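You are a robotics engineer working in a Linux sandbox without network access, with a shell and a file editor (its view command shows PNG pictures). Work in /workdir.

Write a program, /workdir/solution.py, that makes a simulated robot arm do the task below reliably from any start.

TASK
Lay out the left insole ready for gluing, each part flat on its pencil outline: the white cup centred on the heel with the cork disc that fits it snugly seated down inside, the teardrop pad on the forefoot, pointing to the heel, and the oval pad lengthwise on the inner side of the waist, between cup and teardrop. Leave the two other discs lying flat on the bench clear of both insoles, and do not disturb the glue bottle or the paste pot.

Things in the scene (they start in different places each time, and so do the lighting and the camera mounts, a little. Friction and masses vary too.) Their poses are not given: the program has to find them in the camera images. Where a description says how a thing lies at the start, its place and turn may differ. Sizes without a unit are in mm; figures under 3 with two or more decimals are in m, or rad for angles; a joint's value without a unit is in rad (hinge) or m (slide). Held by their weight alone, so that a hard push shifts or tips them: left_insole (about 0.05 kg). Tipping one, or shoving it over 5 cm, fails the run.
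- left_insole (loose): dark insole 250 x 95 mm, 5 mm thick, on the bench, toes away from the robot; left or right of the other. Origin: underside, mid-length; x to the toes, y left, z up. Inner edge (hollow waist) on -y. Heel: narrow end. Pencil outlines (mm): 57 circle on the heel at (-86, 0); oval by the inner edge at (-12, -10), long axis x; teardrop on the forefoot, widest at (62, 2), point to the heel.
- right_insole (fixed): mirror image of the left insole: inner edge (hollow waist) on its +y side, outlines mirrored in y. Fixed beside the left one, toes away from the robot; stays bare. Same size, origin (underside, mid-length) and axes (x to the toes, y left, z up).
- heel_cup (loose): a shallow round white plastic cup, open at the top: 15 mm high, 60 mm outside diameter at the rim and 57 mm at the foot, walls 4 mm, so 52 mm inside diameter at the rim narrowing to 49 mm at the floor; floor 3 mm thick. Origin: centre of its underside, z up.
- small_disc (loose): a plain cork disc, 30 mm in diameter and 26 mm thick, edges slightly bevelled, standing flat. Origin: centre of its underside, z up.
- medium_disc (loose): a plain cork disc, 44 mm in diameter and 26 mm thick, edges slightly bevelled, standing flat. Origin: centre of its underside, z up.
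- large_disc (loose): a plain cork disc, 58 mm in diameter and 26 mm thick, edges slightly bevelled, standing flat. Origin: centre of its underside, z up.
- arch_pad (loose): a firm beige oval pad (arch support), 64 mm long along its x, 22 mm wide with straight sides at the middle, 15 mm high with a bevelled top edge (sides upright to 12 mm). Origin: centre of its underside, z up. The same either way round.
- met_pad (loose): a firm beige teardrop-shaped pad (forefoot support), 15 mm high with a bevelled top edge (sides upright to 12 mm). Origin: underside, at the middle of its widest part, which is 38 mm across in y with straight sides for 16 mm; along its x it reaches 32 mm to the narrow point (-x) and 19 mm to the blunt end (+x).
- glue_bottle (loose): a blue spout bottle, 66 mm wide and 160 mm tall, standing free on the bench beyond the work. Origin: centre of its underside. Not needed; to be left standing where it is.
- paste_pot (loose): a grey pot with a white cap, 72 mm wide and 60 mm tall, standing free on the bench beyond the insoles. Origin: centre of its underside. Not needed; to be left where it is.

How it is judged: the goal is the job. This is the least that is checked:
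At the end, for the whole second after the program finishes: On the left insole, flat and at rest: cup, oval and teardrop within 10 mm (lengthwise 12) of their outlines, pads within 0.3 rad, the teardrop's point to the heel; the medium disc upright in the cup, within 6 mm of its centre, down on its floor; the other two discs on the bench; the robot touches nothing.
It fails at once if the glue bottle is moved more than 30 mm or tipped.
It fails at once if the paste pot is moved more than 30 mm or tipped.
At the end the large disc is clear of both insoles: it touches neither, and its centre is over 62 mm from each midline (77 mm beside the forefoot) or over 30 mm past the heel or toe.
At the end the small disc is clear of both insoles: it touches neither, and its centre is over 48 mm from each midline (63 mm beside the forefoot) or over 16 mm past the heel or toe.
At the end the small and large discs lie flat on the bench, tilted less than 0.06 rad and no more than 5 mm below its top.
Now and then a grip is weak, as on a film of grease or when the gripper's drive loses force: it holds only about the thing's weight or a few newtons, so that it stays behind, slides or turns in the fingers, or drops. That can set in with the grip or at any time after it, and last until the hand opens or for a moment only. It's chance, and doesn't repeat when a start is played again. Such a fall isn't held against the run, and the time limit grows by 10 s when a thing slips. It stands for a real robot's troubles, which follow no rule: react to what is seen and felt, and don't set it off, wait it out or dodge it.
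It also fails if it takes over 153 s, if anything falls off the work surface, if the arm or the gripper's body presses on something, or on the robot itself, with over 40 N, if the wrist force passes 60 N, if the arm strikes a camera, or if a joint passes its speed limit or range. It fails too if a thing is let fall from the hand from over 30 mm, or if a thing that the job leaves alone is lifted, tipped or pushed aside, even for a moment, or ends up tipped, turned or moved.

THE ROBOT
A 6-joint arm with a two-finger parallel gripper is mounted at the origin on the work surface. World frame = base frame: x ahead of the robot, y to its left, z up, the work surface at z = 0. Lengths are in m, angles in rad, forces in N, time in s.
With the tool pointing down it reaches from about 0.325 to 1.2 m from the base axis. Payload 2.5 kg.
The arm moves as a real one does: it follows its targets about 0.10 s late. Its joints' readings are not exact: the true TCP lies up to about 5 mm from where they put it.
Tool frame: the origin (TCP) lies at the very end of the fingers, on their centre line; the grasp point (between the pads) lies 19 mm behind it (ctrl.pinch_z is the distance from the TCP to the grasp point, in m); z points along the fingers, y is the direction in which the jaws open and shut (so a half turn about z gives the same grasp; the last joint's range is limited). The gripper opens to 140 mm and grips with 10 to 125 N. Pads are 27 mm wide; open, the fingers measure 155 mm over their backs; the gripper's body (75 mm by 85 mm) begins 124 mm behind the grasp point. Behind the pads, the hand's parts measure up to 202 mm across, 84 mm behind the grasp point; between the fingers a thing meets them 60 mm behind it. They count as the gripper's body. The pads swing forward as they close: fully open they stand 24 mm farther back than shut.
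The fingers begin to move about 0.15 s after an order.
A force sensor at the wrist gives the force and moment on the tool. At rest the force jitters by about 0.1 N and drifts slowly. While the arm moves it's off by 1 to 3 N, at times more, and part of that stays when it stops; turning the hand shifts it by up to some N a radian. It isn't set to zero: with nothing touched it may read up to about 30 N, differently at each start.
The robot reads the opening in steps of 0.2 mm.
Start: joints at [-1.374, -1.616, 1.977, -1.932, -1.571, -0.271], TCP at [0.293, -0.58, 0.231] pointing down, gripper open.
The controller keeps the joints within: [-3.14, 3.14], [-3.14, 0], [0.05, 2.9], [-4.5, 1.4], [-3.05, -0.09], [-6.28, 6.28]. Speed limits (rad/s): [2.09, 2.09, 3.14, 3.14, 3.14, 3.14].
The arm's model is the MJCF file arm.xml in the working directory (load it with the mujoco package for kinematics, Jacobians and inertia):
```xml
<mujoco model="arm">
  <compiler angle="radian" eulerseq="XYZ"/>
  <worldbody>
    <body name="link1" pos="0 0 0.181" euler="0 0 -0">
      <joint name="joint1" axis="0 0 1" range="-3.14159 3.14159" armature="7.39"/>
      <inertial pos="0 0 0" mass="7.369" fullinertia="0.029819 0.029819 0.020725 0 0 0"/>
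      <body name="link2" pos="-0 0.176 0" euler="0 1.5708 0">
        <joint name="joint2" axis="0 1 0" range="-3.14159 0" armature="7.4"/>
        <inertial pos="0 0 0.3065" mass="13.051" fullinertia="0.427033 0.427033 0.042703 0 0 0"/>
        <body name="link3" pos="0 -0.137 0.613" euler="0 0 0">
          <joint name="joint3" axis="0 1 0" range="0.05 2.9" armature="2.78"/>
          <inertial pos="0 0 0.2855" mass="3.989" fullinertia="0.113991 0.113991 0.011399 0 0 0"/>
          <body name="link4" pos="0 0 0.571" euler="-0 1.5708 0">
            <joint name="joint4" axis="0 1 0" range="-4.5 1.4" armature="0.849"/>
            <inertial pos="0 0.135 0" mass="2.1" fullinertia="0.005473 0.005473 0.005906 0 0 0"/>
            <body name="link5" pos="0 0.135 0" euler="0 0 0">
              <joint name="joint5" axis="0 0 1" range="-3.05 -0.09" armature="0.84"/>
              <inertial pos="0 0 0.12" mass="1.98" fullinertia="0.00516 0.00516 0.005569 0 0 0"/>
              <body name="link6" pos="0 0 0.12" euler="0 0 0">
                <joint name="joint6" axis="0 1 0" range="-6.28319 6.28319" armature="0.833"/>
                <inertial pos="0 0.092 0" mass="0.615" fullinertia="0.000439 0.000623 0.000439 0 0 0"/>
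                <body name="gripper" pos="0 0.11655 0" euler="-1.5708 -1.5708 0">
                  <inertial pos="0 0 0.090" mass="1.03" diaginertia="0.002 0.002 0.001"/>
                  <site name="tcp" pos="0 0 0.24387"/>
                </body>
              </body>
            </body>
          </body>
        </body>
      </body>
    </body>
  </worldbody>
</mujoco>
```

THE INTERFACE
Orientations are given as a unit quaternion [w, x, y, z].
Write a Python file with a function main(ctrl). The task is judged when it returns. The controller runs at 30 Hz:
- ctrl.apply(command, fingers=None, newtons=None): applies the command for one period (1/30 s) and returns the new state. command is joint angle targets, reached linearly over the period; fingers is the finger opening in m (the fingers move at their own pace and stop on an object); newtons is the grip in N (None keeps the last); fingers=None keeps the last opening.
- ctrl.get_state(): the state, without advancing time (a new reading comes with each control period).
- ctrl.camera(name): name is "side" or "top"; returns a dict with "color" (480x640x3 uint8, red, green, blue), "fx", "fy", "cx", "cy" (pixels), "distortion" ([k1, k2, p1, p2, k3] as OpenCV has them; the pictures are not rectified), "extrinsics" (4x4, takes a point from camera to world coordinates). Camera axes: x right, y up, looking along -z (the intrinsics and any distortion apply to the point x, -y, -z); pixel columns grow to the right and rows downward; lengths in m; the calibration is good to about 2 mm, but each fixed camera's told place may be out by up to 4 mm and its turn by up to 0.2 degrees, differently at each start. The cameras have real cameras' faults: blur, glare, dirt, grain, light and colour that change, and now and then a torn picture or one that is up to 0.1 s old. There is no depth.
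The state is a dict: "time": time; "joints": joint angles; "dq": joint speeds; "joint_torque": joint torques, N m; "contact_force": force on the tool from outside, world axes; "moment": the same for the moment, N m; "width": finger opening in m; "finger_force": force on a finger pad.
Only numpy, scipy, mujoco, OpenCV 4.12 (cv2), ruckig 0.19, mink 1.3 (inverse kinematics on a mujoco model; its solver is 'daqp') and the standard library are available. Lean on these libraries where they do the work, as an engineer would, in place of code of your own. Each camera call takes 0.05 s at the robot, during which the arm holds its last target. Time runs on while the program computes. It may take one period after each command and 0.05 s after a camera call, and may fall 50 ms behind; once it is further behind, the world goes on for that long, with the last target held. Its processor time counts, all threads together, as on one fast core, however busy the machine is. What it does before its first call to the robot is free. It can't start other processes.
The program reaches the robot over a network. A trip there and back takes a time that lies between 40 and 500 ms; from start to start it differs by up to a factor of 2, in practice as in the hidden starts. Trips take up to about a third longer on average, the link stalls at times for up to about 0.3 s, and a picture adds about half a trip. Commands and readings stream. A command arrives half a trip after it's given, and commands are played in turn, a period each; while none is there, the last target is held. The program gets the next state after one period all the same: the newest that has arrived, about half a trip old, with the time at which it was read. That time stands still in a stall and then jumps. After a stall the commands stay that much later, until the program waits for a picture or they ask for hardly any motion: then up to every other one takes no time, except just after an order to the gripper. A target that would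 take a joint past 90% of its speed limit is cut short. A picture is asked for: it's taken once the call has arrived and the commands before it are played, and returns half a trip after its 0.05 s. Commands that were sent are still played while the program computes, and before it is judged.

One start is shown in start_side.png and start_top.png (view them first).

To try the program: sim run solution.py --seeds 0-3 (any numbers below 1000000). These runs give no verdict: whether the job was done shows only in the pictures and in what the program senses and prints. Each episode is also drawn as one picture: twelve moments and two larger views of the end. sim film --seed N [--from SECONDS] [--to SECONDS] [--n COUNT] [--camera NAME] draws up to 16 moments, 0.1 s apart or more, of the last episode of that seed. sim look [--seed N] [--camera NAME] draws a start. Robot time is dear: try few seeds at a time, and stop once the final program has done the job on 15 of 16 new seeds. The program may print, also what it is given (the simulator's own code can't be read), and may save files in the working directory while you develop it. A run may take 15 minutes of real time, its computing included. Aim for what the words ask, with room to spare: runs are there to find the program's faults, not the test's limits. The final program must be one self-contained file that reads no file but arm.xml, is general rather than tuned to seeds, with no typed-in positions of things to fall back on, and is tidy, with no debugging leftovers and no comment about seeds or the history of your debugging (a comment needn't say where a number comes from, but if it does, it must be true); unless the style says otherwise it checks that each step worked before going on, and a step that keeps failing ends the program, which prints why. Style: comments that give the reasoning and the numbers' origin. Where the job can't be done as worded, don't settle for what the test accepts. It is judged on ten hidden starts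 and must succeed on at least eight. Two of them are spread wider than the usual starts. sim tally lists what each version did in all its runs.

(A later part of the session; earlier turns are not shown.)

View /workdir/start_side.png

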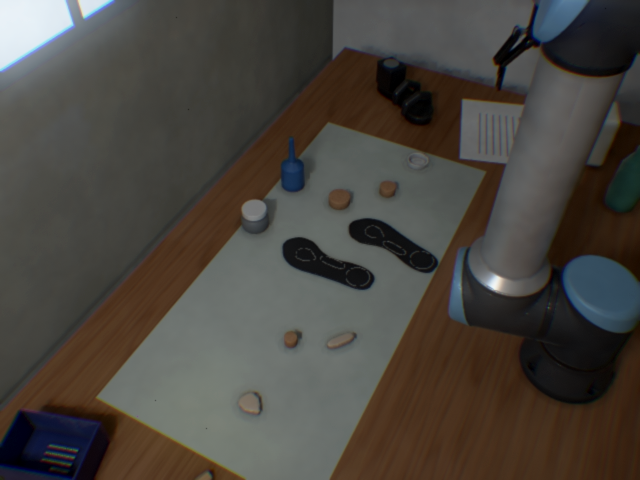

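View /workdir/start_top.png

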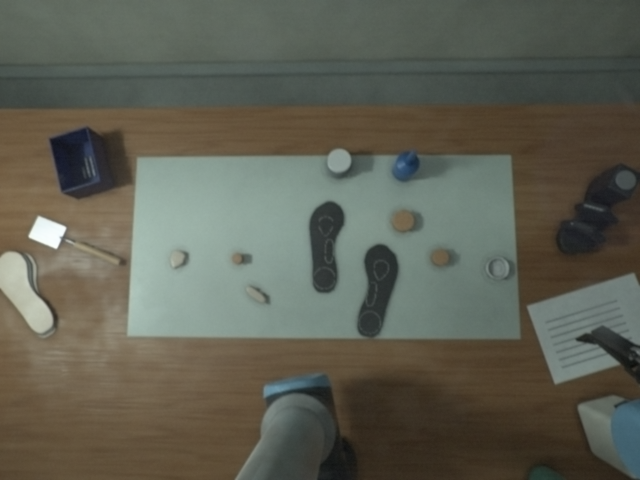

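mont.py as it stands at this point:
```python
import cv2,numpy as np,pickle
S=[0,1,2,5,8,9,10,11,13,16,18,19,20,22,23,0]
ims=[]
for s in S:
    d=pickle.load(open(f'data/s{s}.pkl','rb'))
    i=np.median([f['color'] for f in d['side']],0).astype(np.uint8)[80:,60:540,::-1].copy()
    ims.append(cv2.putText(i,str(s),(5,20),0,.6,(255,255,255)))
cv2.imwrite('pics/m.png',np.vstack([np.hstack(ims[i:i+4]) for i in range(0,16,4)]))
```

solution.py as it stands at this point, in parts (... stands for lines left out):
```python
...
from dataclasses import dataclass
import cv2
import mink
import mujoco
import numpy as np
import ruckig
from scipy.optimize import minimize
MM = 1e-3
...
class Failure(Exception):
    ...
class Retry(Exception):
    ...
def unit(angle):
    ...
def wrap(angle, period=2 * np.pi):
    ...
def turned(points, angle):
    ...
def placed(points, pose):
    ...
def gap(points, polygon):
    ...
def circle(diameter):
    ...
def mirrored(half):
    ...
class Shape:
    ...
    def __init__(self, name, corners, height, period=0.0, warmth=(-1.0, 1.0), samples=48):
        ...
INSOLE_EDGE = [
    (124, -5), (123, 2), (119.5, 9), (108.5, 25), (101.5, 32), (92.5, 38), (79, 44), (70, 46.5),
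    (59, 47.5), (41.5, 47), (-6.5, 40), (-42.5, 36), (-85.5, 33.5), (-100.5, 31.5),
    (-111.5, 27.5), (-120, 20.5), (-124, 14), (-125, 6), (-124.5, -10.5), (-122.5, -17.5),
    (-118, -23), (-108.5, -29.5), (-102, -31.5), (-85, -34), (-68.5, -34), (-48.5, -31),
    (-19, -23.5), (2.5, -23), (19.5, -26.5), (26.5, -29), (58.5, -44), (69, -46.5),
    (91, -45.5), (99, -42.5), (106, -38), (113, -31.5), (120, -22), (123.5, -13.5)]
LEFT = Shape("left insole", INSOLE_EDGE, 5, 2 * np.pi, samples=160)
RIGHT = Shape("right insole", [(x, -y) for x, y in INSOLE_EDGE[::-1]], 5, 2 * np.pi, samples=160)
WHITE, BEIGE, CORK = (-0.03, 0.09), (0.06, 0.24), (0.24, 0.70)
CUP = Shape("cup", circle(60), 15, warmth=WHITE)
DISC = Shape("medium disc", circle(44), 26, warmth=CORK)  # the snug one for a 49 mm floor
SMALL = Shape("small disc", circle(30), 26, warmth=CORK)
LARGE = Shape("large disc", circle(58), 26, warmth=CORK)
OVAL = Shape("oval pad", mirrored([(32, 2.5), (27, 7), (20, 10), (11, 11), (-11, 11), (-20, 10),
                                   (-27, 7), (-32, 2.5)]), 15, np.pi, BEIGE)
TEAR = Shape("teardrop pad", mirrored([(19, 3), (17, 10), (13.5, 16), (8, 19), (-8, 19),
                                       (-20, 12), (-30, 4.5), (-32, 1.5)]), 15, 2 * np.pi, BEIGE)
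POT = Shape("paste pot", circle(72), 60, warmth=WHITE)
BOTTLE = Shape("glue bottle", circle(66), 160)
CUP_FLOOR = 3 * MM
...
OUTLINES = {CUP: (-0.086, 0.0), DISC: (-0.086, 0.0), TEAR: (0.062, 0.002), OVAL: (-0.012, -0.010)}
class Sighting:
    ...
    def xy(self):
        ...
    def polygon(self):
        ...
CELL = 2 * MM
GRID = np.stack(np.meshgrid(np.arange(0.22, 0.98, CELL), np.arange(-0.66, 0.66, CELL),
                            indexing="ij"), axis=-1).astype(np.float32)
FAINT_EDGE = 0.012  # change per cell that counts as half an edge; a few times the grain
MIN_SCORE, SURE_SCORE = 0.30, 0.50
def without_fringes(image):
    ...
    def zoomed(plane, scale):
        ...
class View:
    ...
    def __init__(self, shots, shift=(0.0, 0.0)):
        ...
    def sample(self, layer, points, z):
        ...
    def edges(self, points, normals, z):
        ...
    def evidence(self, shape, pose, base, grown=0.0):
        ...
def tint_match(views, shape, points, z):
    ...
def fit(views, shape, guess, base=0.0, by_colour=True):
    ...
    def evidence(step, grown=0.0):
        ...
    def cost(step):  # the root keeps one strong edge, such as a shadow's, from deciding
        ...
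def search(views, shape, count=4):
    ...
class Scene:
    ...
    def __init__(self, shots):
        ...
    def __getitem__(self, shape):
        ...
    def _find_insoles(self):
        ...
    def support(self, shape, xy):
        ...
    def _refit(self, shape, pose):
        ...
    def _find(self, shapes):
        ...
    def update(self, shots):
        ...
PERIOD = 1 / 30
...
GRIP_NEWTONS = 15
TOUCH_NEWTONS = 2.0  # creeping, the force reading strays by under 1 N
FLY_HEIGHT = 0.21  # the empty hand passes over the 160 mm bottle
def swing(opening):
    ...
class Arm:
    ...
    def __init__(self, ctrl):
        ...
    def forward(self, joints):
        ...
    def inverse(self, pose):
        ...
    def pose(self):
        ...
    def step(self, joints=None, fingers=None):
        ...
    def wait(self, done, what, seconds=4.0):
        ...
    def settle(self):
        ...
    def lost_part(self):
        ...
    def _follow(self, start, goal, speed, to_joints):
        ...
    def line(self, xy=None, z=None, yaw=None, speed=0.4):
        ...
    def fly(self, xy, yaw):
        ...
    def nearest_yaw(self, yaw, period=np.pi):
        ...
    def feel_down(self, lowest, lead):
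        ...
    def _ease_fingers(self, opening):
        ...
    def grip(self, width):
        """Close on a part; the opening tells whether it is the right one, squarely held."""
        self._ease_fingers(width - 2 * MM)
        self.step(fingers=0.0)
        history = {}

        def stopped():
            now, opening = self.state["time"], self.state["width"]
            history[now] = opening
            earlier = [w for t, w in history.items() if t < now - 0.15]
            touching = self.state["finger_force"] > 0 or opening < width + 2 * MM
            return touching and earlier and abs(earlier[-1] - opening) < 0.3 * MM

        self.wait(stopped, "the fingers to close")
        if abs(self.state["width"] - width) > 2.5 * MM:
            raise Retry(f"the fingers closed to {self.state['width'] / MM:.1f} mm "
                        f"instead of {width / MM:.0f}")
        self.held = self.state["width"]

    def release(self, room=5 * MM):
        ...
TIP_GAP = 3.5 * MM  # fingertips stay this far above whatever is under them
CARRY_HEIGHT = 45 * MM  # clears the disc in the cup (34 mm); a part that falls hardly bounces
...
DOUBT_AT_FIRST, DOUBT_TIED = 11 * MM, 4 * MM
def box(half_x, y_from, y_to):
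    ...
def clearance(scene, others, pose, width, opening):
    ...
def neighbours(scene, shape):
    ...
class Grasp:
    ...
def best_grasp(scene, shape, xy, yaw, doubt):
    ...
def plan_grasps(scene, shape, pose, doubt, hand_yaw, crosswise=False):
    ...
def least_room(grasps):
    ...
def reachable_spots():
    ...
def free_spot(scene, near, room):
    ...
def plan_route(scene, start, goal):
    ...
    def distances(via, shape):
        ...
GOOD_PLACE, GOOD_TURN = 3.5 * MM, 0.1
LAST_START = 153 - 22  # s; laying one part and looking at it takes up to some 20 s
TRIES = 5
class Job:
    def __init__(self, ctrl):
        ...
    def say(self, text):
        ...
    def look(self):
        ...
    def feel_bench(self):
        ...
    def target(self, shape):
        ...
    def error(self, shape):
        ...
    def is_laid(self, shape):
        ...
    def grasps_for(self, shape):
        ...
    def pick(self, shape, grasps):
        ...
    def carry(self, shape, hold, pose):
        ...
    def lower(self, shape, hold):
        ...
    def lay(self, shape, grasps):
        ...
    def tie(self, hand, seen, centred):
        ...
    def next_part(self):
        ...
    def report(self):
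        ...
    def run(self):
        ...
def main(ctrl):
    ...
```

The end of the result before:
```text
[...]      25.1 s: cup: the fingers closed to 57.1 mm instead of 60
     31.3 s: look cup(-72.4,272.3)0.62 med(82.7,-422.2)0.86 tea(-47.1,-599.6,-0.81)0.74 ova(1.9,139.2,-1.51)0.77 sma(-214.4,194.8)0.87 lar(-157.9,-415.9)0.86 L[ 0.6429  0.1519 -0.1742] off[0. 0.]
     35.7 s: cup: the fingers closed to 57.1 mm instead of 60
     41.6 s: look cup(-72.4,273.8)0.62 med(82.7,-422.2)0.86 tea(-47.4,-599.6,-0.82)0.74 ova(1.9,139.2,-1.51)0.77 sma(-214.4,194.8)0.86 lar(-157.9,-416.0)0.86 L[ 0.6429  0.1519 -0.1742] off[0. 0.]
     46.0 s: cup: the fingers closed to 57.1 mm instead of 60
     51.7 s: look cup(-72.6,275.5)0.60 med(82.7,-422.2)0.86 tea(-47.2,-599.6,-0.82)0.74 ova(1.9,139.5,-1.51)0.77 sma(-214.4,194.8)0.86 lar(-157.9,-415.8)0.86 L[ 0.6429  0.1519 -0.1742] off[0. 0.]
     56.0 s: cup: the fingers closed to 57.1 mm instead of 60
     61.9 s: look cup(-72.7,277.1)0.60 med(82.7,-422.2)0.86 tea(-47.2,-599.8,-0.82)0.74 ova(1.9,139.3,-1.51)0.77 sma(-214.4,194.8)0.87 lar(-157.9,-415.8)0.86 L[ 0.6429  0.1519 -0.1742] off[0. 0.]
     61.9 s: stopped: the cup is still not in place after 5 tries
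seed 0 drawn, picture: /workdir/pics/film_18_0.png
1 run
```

```bash
cd /workdir; awk '$1>13.6 && $1<15.5' data/log86260.txt
```

View /workdir/pics/film_18_0.png

```text
13.63 533.71 444.15 30.69 -0.0 -4.96 3.7 -12.59 95.93 0.0
13.67 533.56 444.07 23.13 -0.0 -4.3 3.45 -12.34 95.93 0.0
13.71 533.39 443.98 15.36 -0.0 -4.93 3.37 -12.6 95.93 0.0
13.74 533.39 443.97 10.69 -0.0 -4.84 3.59 -12.21 95.93 0.0
13.77 533.33 443.94 7.99 -0.0 -4.73 3.42 -11.73 95.93 0.0
13.78 533.28 443.91 6.53 -0.0 -4.6 3.32 -11.93 95.93 0.0
13.82 533.25 443.9 4.46 -0.0 -4.68 3.14 -12.05 95.93 0.0
13.85 533.29 443.93 3.31 -0.0 -4.64 3.48 -11.3 95.93 0.0
13.91 533.47 444.03 2.57 -0.0 -4.53 3.52 -10.61 95.93 0.0
13.94 533.57 444.08 2.48 -0.0 -4.63 3.57 -10.64 95.93 0.0
13.98 533.64 444.12 2.46 -0.0 -4.74 3.55 -10.32 95.93 0.0
14.01 533.7 444.15 2.48 -0.0 -4.6 3.62 -10.47 94.2 0.0
14.03 533.72 444.17 2.49 -0.0 -4.56 3.68 -10.49 92.32 0.0
14.03 533.72 444.17 2.49 -0.0 -4.56 3.68 -10.49 92.32 0.0
14.05 533.73 444.17 2.5 -0.0 -4.65 3.66 -10.64 91.22 0.0
14.08 533.75 444.18 2.51 -0.0 -4.51 3.63 -10.54 89.18 0.0
14.12 533.75 444.19 2.52 -0.0 -4.43 3.44 -10.52 87.14 0.0
14.21 533.76 444.19 2.54 -0.0 -4.47 3.56 -10.45 82.11 0.0
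14.22 533.77 444.19 2.54 -0.0 -4.46 3.72 -10.57 80.7 0.0
14.26 533.77 444.19 2.55 -0.0 -4.52 3.57 -10.56 78.66 0.0
14.29 533.77 444.19 2.55 -0.0 -4.46 3.72 -10.6 76.62 0.0
14.33 533.77 444.19 2.55 -0.0 -4.49 3.6 -10.55 74.42 0.0
14.37 533.77 444.2 2.55 -0.0 -4.65 3.61 -10.46 72.38 0.0
14.41 533.77 444.19 2.55 -0.0 -4.61 3.63 -10.51 70.18 0.0
14.44 533.77 444.19 2.55 -0.0 -4.49 3.6 -10.53 68.14 0.0
14.48 533.77 444.19 2.55 -0.0 -4.52 3.55 -10.5 66.25 0.0
14.51 533.77 444.19 2.55 -0.0 -4.52 3.69 -10.46 64.21 0.0
14.54 533.77 444.19 2.55 -0.0 -4.52 3.52 -10.55 62.17 0.0
14.57 533.77 444.19 2.55 -0.0 -4.49 3.58 -10.41 60.44 0.0
14.6 533.77 444.19 2.55 -0.0 -4.48 3.71 -10.44 59.97 0.0
14.63 533.77 444.19 2.55 -0.0 -4.67 3.85 -10.13 58.4 0.46
14.66 533.81 444.21 2.59 -0.0 -7.64 1.86 -1.62 57.3 13.84
14.68 533.91 444.26 2.72 0.0 -4.65 3.66 -7.76 57.15 14.8
14.71 533.93 444.28 2.74 0.0 -4.88 3.36 -7.78 57.15 14.82
14.74 533.93 444.28 2.74 0.0 -4.98 3.37 -7.86 57.15 14.83
14.75 533.93 444.28 2.74 0.0 -5.04 3.35 -7.65 57.15 14.83
14.78 533.93 444.28 2.74 -0.0 -5.01 3.44 -7.68 57.15 14.83
14.82 533.93 444.28 2.74 0.0 -4.98 3.38 -7.75 57.15 14.83
14.92 533.93 444.28 2.74 0.0 -4.89 3.34 -7.74 57.15 14.83
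14.92 533.93 444.28 2.74 0.0 -4.87 3.38 -7.74 57.15 14.83
14.96 533.93 444.28 2.74 -0.0 -4.99 3.51 -7.73 57.15 14.83
14.99 533.93 444.28 2.73 0.0 -4.81 3.44 -7.69 57.15 14.83
15.02 533.93 444.28 2.74 0.0 -5.1 3.38 -7.7 57.15 14.83
15.04 533.93 444.28 2.74 0.0 -5.04 3.41 -7.84 57.15 14.83
15.08 533.93 444.28 2.74 0.0 -4.96 3.39 -7.68 57.15 14.83
15.13 533.93 444.28 2.74 0.0 -4.92 3.45 -7.68 57.15 14.83
15.17 533.93 444.28 2.74 0.0 -5.04 3.41 -7.68 57.15 14.83
15.19 533.93 444.28 2.74 0.0 -4.93 3.53 -7.7 57.15 14.83
15.22 533.93 444.28 2.74 -0.0 -5.02 3.45 -7.56 57.15 14.83
15.26 533.93 444.28 2.74 -0.0 -5.03 3.39 -7.69 57.15 14.83
15.31 533.92 444.27 2.73 -0.0 -4.54 3.69 -10.75 58.25 1.33
15.34 533.84 444.23 2.64 -0.0 -4.65 3.58 -10.68 59.97 0.0
15.38 533.79 444.21 2.59 -0.0 -4.48 3.54 -10.61 61.54 0.0
15.41 533.77 444.2 2.57 -0.0 -4.49 3.47 -10.41 63.27 0.0
15.44 533.77 444.2 2.56 -0.0 -4.62 3.55 -10.56 64.84 0.0
15.47 533.77 444.19 2.55 -0.0 -4.44 3.53 -10.61 66.1 0.0
15.47 533.77 444.19 2.55 -0.0 -4.44 3.53 -10.61 66.1 0.0
15.49 533.77 444.19 2.55 -0.0 -4.5 3.57 -10.63 67.04 0.0
```

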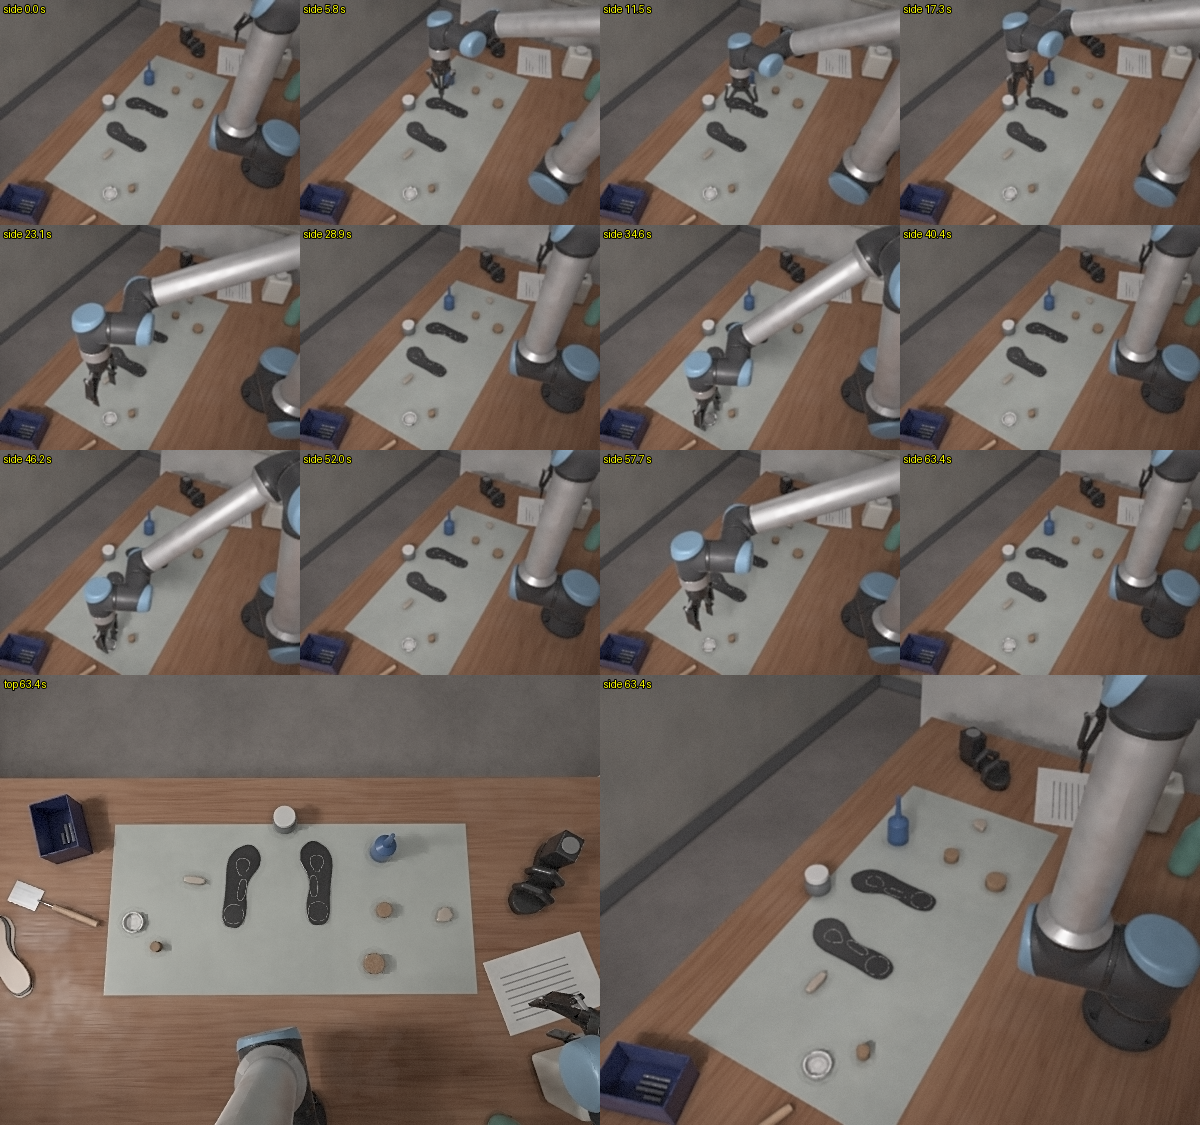

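```bash
cd /workdir; python - <<'E'
s=open('solution.py').read()
s=s.replace('''        if abs(self.state["width"] - width) > 2.5 * MM:
''','''        # Under load the opening reads up to 3 mm less than the part's size.
        if not -5 * MM < self.state["width"] - width < 2 * MM:
''')
open('solution.py','w').write(s)
E
cat solution.py hooks.txt > dbg.py; sim run dbg.py --seeds 0-1 --film
```

```text
seed 0: ran (133.78 s, 2.65 s of it while the program computed)
  peaks (forces smoothed over 0.04 s; joint_speed as a share of its limit): {'wrist_N': 26.03, 'joint_speed': 0.57}
  printed:
    tag 86260
      4.0 s: look cup(-72.1,268.9)0.61 med(82.8,-422.3)0.86 tea(-47.0,-599.4,-0.80)0.74 ova(2.0,139.3,-1.53)0.77 sma(-214.4,194.8)0.86 lar(-157.9,-415.9)0.86 L[ 0.6429  0.1519 -0.1742] off[0. 0.]
     10.5 s: bench 2.2
     18.8 s:   picked cup hold 0.3 w 59.2 F 14.6 room 18
     24.3 s:   early -0.0 w 59.0 F 15.8
     30.1 s: look cup(-5.1,3.7)0.63 med(82.8,-422.3)0.86 tea(-47.0,-599.6,-0.82)0.74 ova(2.0,139.2,-1.51)0.77 sma(-214.6,195.0)0.87 lar(-157.9,-415.9)0.86 L[ 0.6429  0.1519 -0.1742] off[0. 0.]
     33.8 s:   picked cup hold 0.3 w 57.1 F 14.7 room 11
     37.7 s:   early 0.2 w 57.1 F 15.5
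     43.2 s: look cup(0.4,-0.1)0.61 med(82.7,-422.3)0.86 tea(-47.0,-599.6,-0.82)0.74 ova(2.0,139.2,-1.51)0.77 sma(-214.4,194.9)0.87 lar(-157.9,-415.8)0.87 L[ 0.6429  0.1519 -0.1742] off[ 4.4 -4.5]
     50.0 s:   picked medium disc hold 14.0 w 42.1 F 14.6 room 11
     56.2 s:   early 5.7 w 41.4 F 15.2
     56.2 s: medium disc: it touched down +5.7 mm from the expected height
     61.7 s: look cup(0.4,-0.4)0.64 med(-1.9,5.4)0.67 tea(-47.2,-599.7,-0.83)0.74 ova(2.0,139.2,-1.51)0.76 sma(-214.4,194.9)0.87 lar(-157.8,-415.8)0.86 L[ 0.6429  0.1519 -0.1742] off[ 4.4 -4.4]
     69.1 s:   picked medium disc hold 14.0 w 41.9 F 15.1 room 11
     75.2 s:   early -2.7 w 42.7 F 11.6
     80.8 s: look cup(0.1,0.3)0.70 med(5.9,-2.2)0.62 tea(-47.1,-599.7,-0.82)0.74 ova(1.9,139.4,-1.51)0.77 sma(-214.4,194.9)0.87 lar(-157.8,-415.8)0.87 L[ 0.6429  0.1519 -0.1742] off[ 4.4 -4.4]
     88.2 s:   picked medium disc hold 14.0 w 42.1 F 14.6 room 11
     93.9 s:   early 0.2 w 41.9 F 15.3
     99.1 s: look cup(2.2,-0.9)0.69 med(-0.5,4.1)0.69 tea(-47.1,-599.7,-0.82)0.74 ova(1.8,139.3,-1.51)0.78 sma(-214.4,194.9)0.87 lar(-157.8,-415.8)0.87 L[ 0.6429  0.1519 -0.1742] off[ 4.4 -4.4]
    106.4 s:   picked medium disc hold 14.0 w 42.1 F 14.6 room 11
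    111.6 s:   early 0.1 w 41.9 F 15.6
    117.2 s: look cup(2.3,0.7)0.69 med(4.1,-1.9)0.70 tea(-47.3,-599.6,-0.82)0.74 ova(1.8,139.3,-1.51)0.77 sma(-214.4,194.9)0.87 lar(-157.9,-416.0)0.86 L[ 0.6429  0.1519 -0.1742] off[ 4.4 -4.4]
    120.0 s:   picked teardrop pad hold 2.5 w 37.1 F 14.9 room 11
    126.8 s:   early 0.2 w 37.1 F 15.2
    132.3 s: look cup(2.3,0.8)0.69 med(4.1,-1.9)0.70 tea(3.9,-0.0,0.03)0.89 ova(1.8,139.3,-1.51)0.77 sma(-214.5,194.9)0.87 lar(-158.0,-415.8)0.86 L[ 0.6429  0.1519 -0.1742] off[ 4.4 -4.4]
    132.3 s: stopped: no time is left to lay the teardrop pad
seed 1: ran (90.67 s, 2.24 s of it while the program computed)
  peaks (forces smoothed over 0.04 s; joint_speed as a share of its limit): {'wrist_N': 33.91, 'joint_speed': 0.6}
  printed:
    tag 35935
      3.9 s: look cup(130.7,-128.3)0.68 med(136.5,-282.2)0.84 tea(94.8,408.0,0.21)0.72 ova(257.9,360.3,-0.77)0.60 sma(-14.1,270.4)0.84 lar(-161.0,-185.8)0.70 L[ 0.4597 -0.1167  0.1624] off[0. 0.]
     10.4 s: bench 2.1
     18.9 s:   picked cup hold 0.3 w 59.0 F 14.4 room 18
     23.7 s:   early 0.2 w 59.0 F 15.6
     28.6 s: look cup(-2.2,7.8)0.71 med(136.7,-282.1)0.84 tea(94.8,408.0,0.21)0.72 ova(257.9,360.3,-0.77)0.60 sma(-14.1,270.4)0.84 lar(-161.1,-185.6)0.71 L[ 0.4597 -0.1167  0.1624] off[0. 0.]
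     31.6 s:   picked cup hold 0.3 w 57.5 F 14.5 room 11
     35.6 s:   early 0.2 w 57.5 F 15.7
     40.6 s: look cup(0.2,-0.1)0.71 med(136.7,-282.1)0.84 tea(94.8,408.0,0.21)0.72 ova(258.0,360.2,-0.77)0.59 sma(-14.1,270.4)0.84 lar(-161.1,-185.6)0.72 L[ 0.4597 -0.1167  0.1624] off[ 3.5 -7.4]
     47.2 s:   picked medium disc hold 14.0 w 42.1 F 14.5 room 11
     54.3 s:   early -0.1 w 42.1 F 15.5
     59.1 s: look cup(-0.2,0.0)0.54 med(1.5,-1.6)0.71 tea(94.8,408.0,0.21)0.72 ova(258.1,360.2,-0.77)0.59 sma(-14.1,270.4)0.84 lar(-161.1,-185.6)0.71 L[ 0.4597 -0.1167  0.1624] off[ 3.5 -7.3]
     63.0 s:   picked teardrop pad hold 2.5 w 37.1 F 14.7 room 11
     69.1 s:   early -0.0 w 37.1 F 15.4
     74.2 s: look cup(-0.2,0.0)0.54 med(1.7,-1.5)0.71 tea(2.9,-0.2,-0.03)0.85 ova(258.1,360.2,-0.77)0.60 sma(-14.1,270.4)0.84 lar(-161.1,-185.6)0.71 L[ 0.4597 -0.1167  0.1624] off[ 3.5 -7.3]
     77.9 s:   picked oval pad hold 3.3 w 21.0 F 15.0 room 11
     84.1 s:   early -0.2 w 21.0 F 15.5
     89.1 s: look cup(-0.2,0.0)0.54 med(1.7,-1.5)0.70 tea(3.1,-0.1,-0.02)0.85 ova(1.0,1.3,-0.00)0.86 sma(-14.1,270.4)0.84 lar(-161.1,-185.6)0.71 L[ 0.4597 -0.1167  0.1624] off[ 3.5 -7.3]
     89.1 s: cup seen 0.2 mm and 0.00 rad from its place
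     89.1 s: medium disc seen 2.4 mm and 0.00 rad from its place
     89.1 s: teardrop pad seen 3.1 mm and 0.02 rad from its place
     89.1 s: oval pad seen 1.6 mm and 0.00 rad from its place
     89.1 s: the insole is laid out
seed 0 drawn, picture: /workdir/pics/film_20_0.png
seed 1 drawn, picture: /workdir/pics/film_20_1.png
2 run
```

```bash
cd /workdir; cat > zoom.py <<'E'
import sys,glob,dev,numpy as np,cv2,solution as P
def tile(f,L,cams=('top','side'),R=.0005):
    d=dev.load(f); r=[]
    gx,gy=np.meshgrid(np.arange(-.15,.14,R),np.arange(.06,-.075,-R))
    xy=P.placed(np.stack([gx,gy],-1),L)
    for n in cams:
        img=np.mean([x['color'] for x in d[n]],0).astype(np.float32)
        o=cv2.remap(img,dev.proj(d[n][0],np.dstack([xy,gx*0+.012])).astype(np.float32),None,cv2.INTER_CUBIC)
        r.append(np.clip(o*190/np.percentile(o,80),0,255).astype(np.uint8))
    return cv2.putText(np.hstack(r),f,(2,16),0,.6,(255,0,0))
def insole(tag):
    d=dev.load(tag+'_0'); return P.Scene([d['top'],d['side']])[P.LEFT].pose
if __name__=='__main__':
    L={t:insole(t) for t in {f.split('_')[0] for f in sys.argv[1:]}}
    fs=[f if '_' in f else f'{f}_{len(glob.glob(f"data/s{f}_*"))-1}' for f in sys.argv[1:]]
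    T=[tile(f,L[f.split('_')[0]],R=.0006) for f in fs]
    if len(T)%2: T.append(T[0]*0)
    cv2.imwrite('pics/m.png',np.vstack([np.hstack(T[i:i+2]) for i in range(0,len(T),2)])[...,::-1])
E
python zoom.py 86260_{2,3,4,5,6,7} 35935_{3,5}; awk '($1>49.5 && $1<50.6)||($1>53.5 && $1<57)' data/log86260.txt | awk 'NR%3==0'; for t in 24.2 37.6 75.1 93.8 111.5; do awk -v t=$t '$1>t{print;exit}' data/log86260.txt; done;  for t in 23.6 35.5 54.2 69 84; do awk -v t=$t '$1>t{print;exit}' data/log35935.txt; done
```

View /workdir/pics/m.png

```text
49.61 570.76 -267.78 16.27 -1.57 6.78 5.04 -10.45 56.68 0.0
49.71 570.77 -267.79 16.28 -1.57 6.72 5.06 -10.71 50.71 0.0
49.79 570.77 -267.79 16.28 -1.57 6.63 5.21 -10.58 46.16 0.0
49.91 570.86 -267.86 16.4 -1.57 5.97 5.66 -7.82 42.08 14.57
50.02 570.85 -267.86 16.4 -1.57 5.94 5.42 -7.86 42.08 14.58
50.08 570.85 -267.86 16.4 -1.57 6.01 5.46 -8.04 42.08 14.58
50.22 570.85 -267.85 16.4 -1.57 5.9 5.52 -8.01 42.08 14.58
50.32 570.85 -267.85 16.41 -1.57 6.16 5.54 -7.94 42.08 14.58
50.4 570.8 -267.82 16.52 -1.57 6.81 5.01 -11.21 41.92 14.81
50.51 570.58 -267.64 19.09 -1.57 6.35 5.23 -12.06 41.92 14.81
53.52 563.08 162.22 59.2 -1.57 6.7 4.73 -10.02 41.45 14.81
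53.62 563.13 162.23 52.97 -1.57 6.72 5.07 -10.64 41.45 14.81
53.71 562.92 162.21 45.68 -1.57 6.51 5.48 -11.52 41.45 14.81
53.78 562.71 162.2 41.42 -1.57 6.69 4.93 -11.72 41.45 14.81
53.91 562.74 162.2 39.32 -1.57 6.75 5.08 -10.85 41.45 14.81
54.0 562.85 162.2 39.24 -1.57 6.72 5.07 -10.9 41.45 14.81
54.11 562.89 162.2 39.25 -1.57 6.72 4.99 -10.83 41.45 14.81
54.22 562.89 162.2 39.26 -1.57 6.72 5.09 -10.8 41.45 14.81
54.31 562.89 162.2 39.26 -1.57 6.65 4.97 -10.65 41.45 14.81
54.38 562.89 162.2 39.25 -1.57 6.6 4.89 -10.72 41.45 14.81
54.52 562.91 162.2 38.77 -1.57 6.54 5.18 -10.95 41.45 14.81
54.61 562.9 162.21 38.23 -1.57 6.72 5.03 -10.77 41.45 14.81
54.72 562.89 162.2 37.58 -1.57 6.51 5.17 -10.79 41.45 14.81
54.8 562.89 162.2 37.16 -1.57 6.65 4.98 -10.74 41.45 14.81
54.91 562.89 162.21 36.6 -1.57 6.67 5.05 -11.0 41.45 14.81
55.02 562.9 162.2 35.98 -1.57 6.52 4.97 -11.0 41.45 14.81
55.08 562.9 162.2 35.63 -1.57 6.46 5.01 -10.93 41.45 14.81
55.22 562.9 162.2 34.93 -1.57 6.66 5.04 -11.02 41.45 14.81
55.32 562.9 162.2 34.37 -1.57 6.65 5.0 -10.82 41.45 14.81
55.42 562.88 162.2 33.81 -1.57 6.63 5.1 -10.84 41.45 14.81
55.52 562.88 162.2 33.52 -1.57 6.82 5.0 -10.77 41.45 14.81
55.6 562.9 162.21 33.18 -1.57 6.68 4.99 -10.85 41.45 14.81
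55.68 562.9 162.2 32.76 -1.57 6.71 4.86 -10.68 41.45 14.81
55.82 562.89 162.2 31.92 -1.57 6.52 5.06 -10.85 41.45 14.81
55.88 562.89 162.2 31.61 -1.57 6.58 5.04 -10.93 41.45 14.81
55.95 562.88 162.2 31.3 -1.57 6.61 4.96 -10.82 41.45 14.81
56.08 562.9 162.2 30.74 -1.57 6.74 5.03 -10.58 41.45 14.81
56.22 562.94 162.18 29.95 -1.57 5.24 4.59 -6.59 41.45 15.1
56.31 563.21 162.19 29.77 -1.57 4.06 4.79 -1.39 41.45 15.51
56.4 563.46 162.2 29.63 -1.57 2.2 4.89 4.75 41.45 15.96
56.5 563.68 162.21 29.6 -1.57 3.33 5.05 2.27 41.45 15.84
56.62 563.18 162.2 30.02 -1.57 7.03 5.04 -10.07 41.45 14.89
56.72 562.98 162.2 30.0 -1.57 6.65 5.08 -10.53 44.43 0.0
56.8 562.93 162.2 29.97 -1.57 6.58 5.02 -10.51 46.32 0.0
56.91 562.92 162.2 29.96 -1.57 6.79 4.99 -10.42 51.34 0.0
24.25 558.31 166.84 7.56 -1.57 4.32 5.13 -1.65 59.03 15.63
37.62 562.51 162.3 8.04 -0.0 -4.48 3.3 -10.82 57.15 15.1
75.12 562.92 161.92 21.53 -1.57 5.91 5.42 -5.82 42.55 11.87
93.82 562.68 162.66 24.65 -1.57 6.92 5.11 -10.74 41.92 14.82
111.51 564.49 161.19 24.74 -1.57 6.63 5.27 -10.56 41.92 14.82
23.62 374.83 -130.56 7.76 -1.57 -1.25 -6.87 -2.14 59.03 15.19
35.52 378.31 -137.91 8.03 -0.0 3.11 -0.95 -2.61 57.46 15.1
54.26 378.66 -138.07 24.06 -1.57 -3.21 -5.52 5.54 42.08 15.34
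69.02 524.03 -111.98 9.8 0.16 2.73 -0.26 -2.48 37.05 14.76
84.03 452.92 -135.7 10.4 0.16 2.95 -0.0 -2.52 21.04 14.87
```

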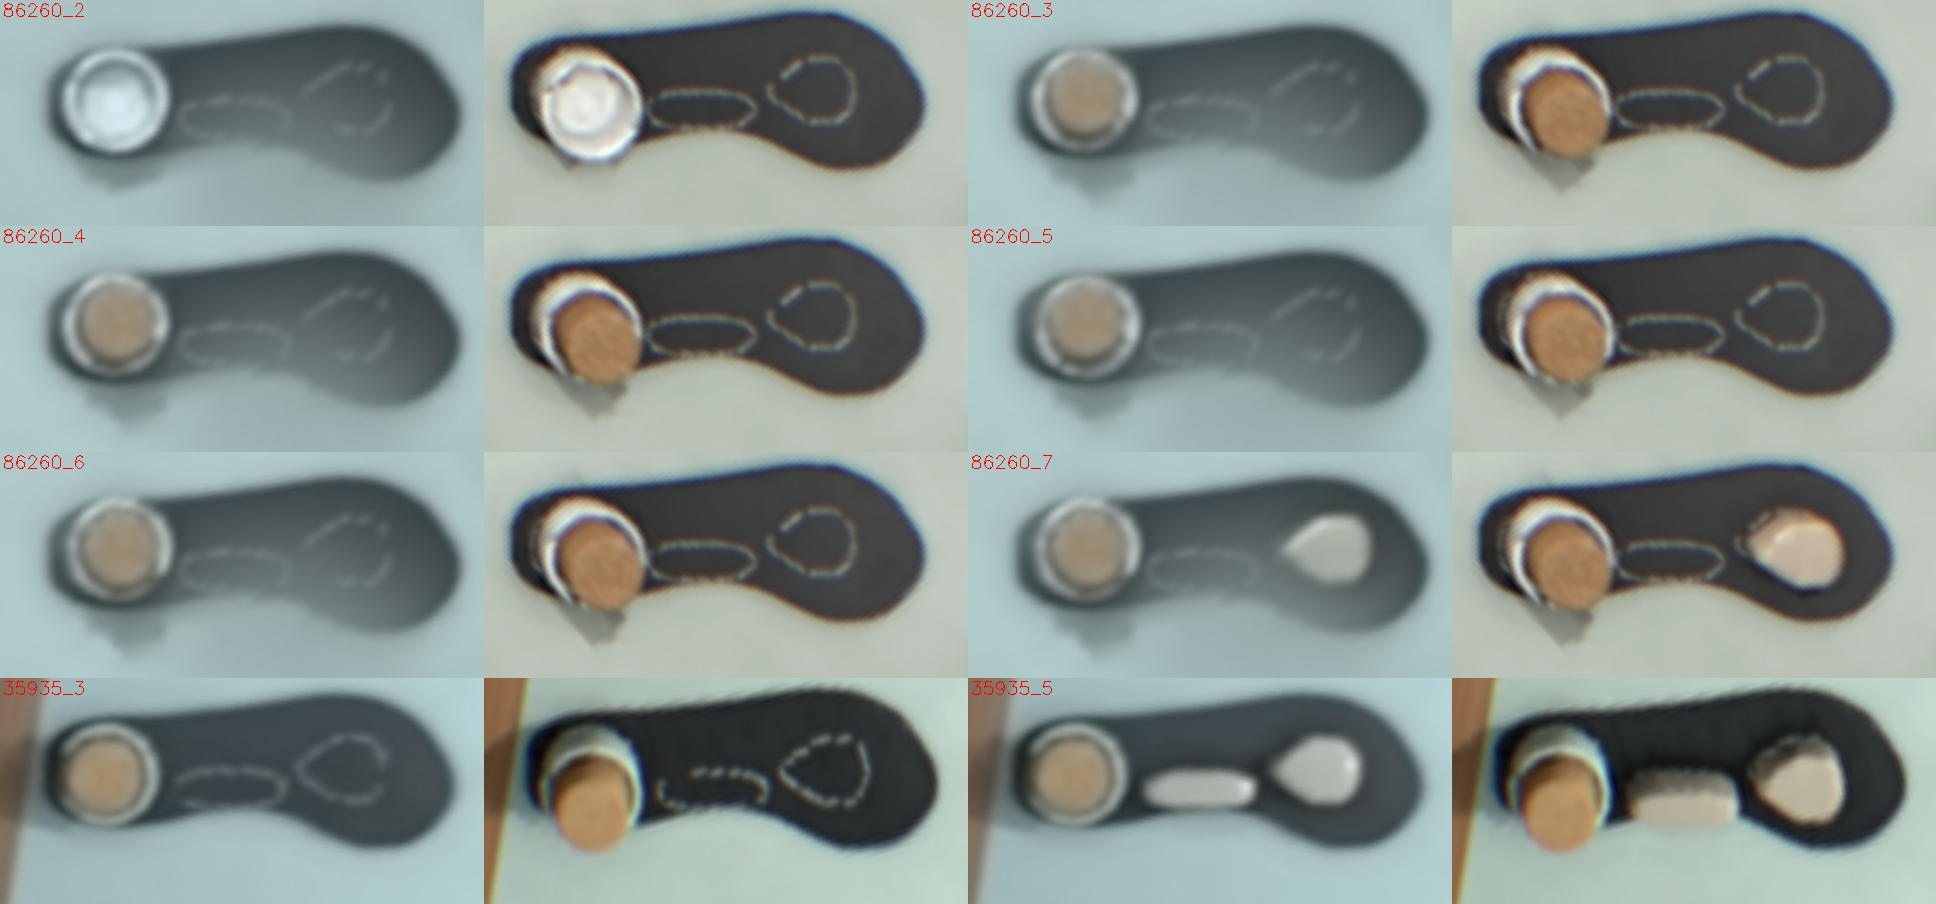

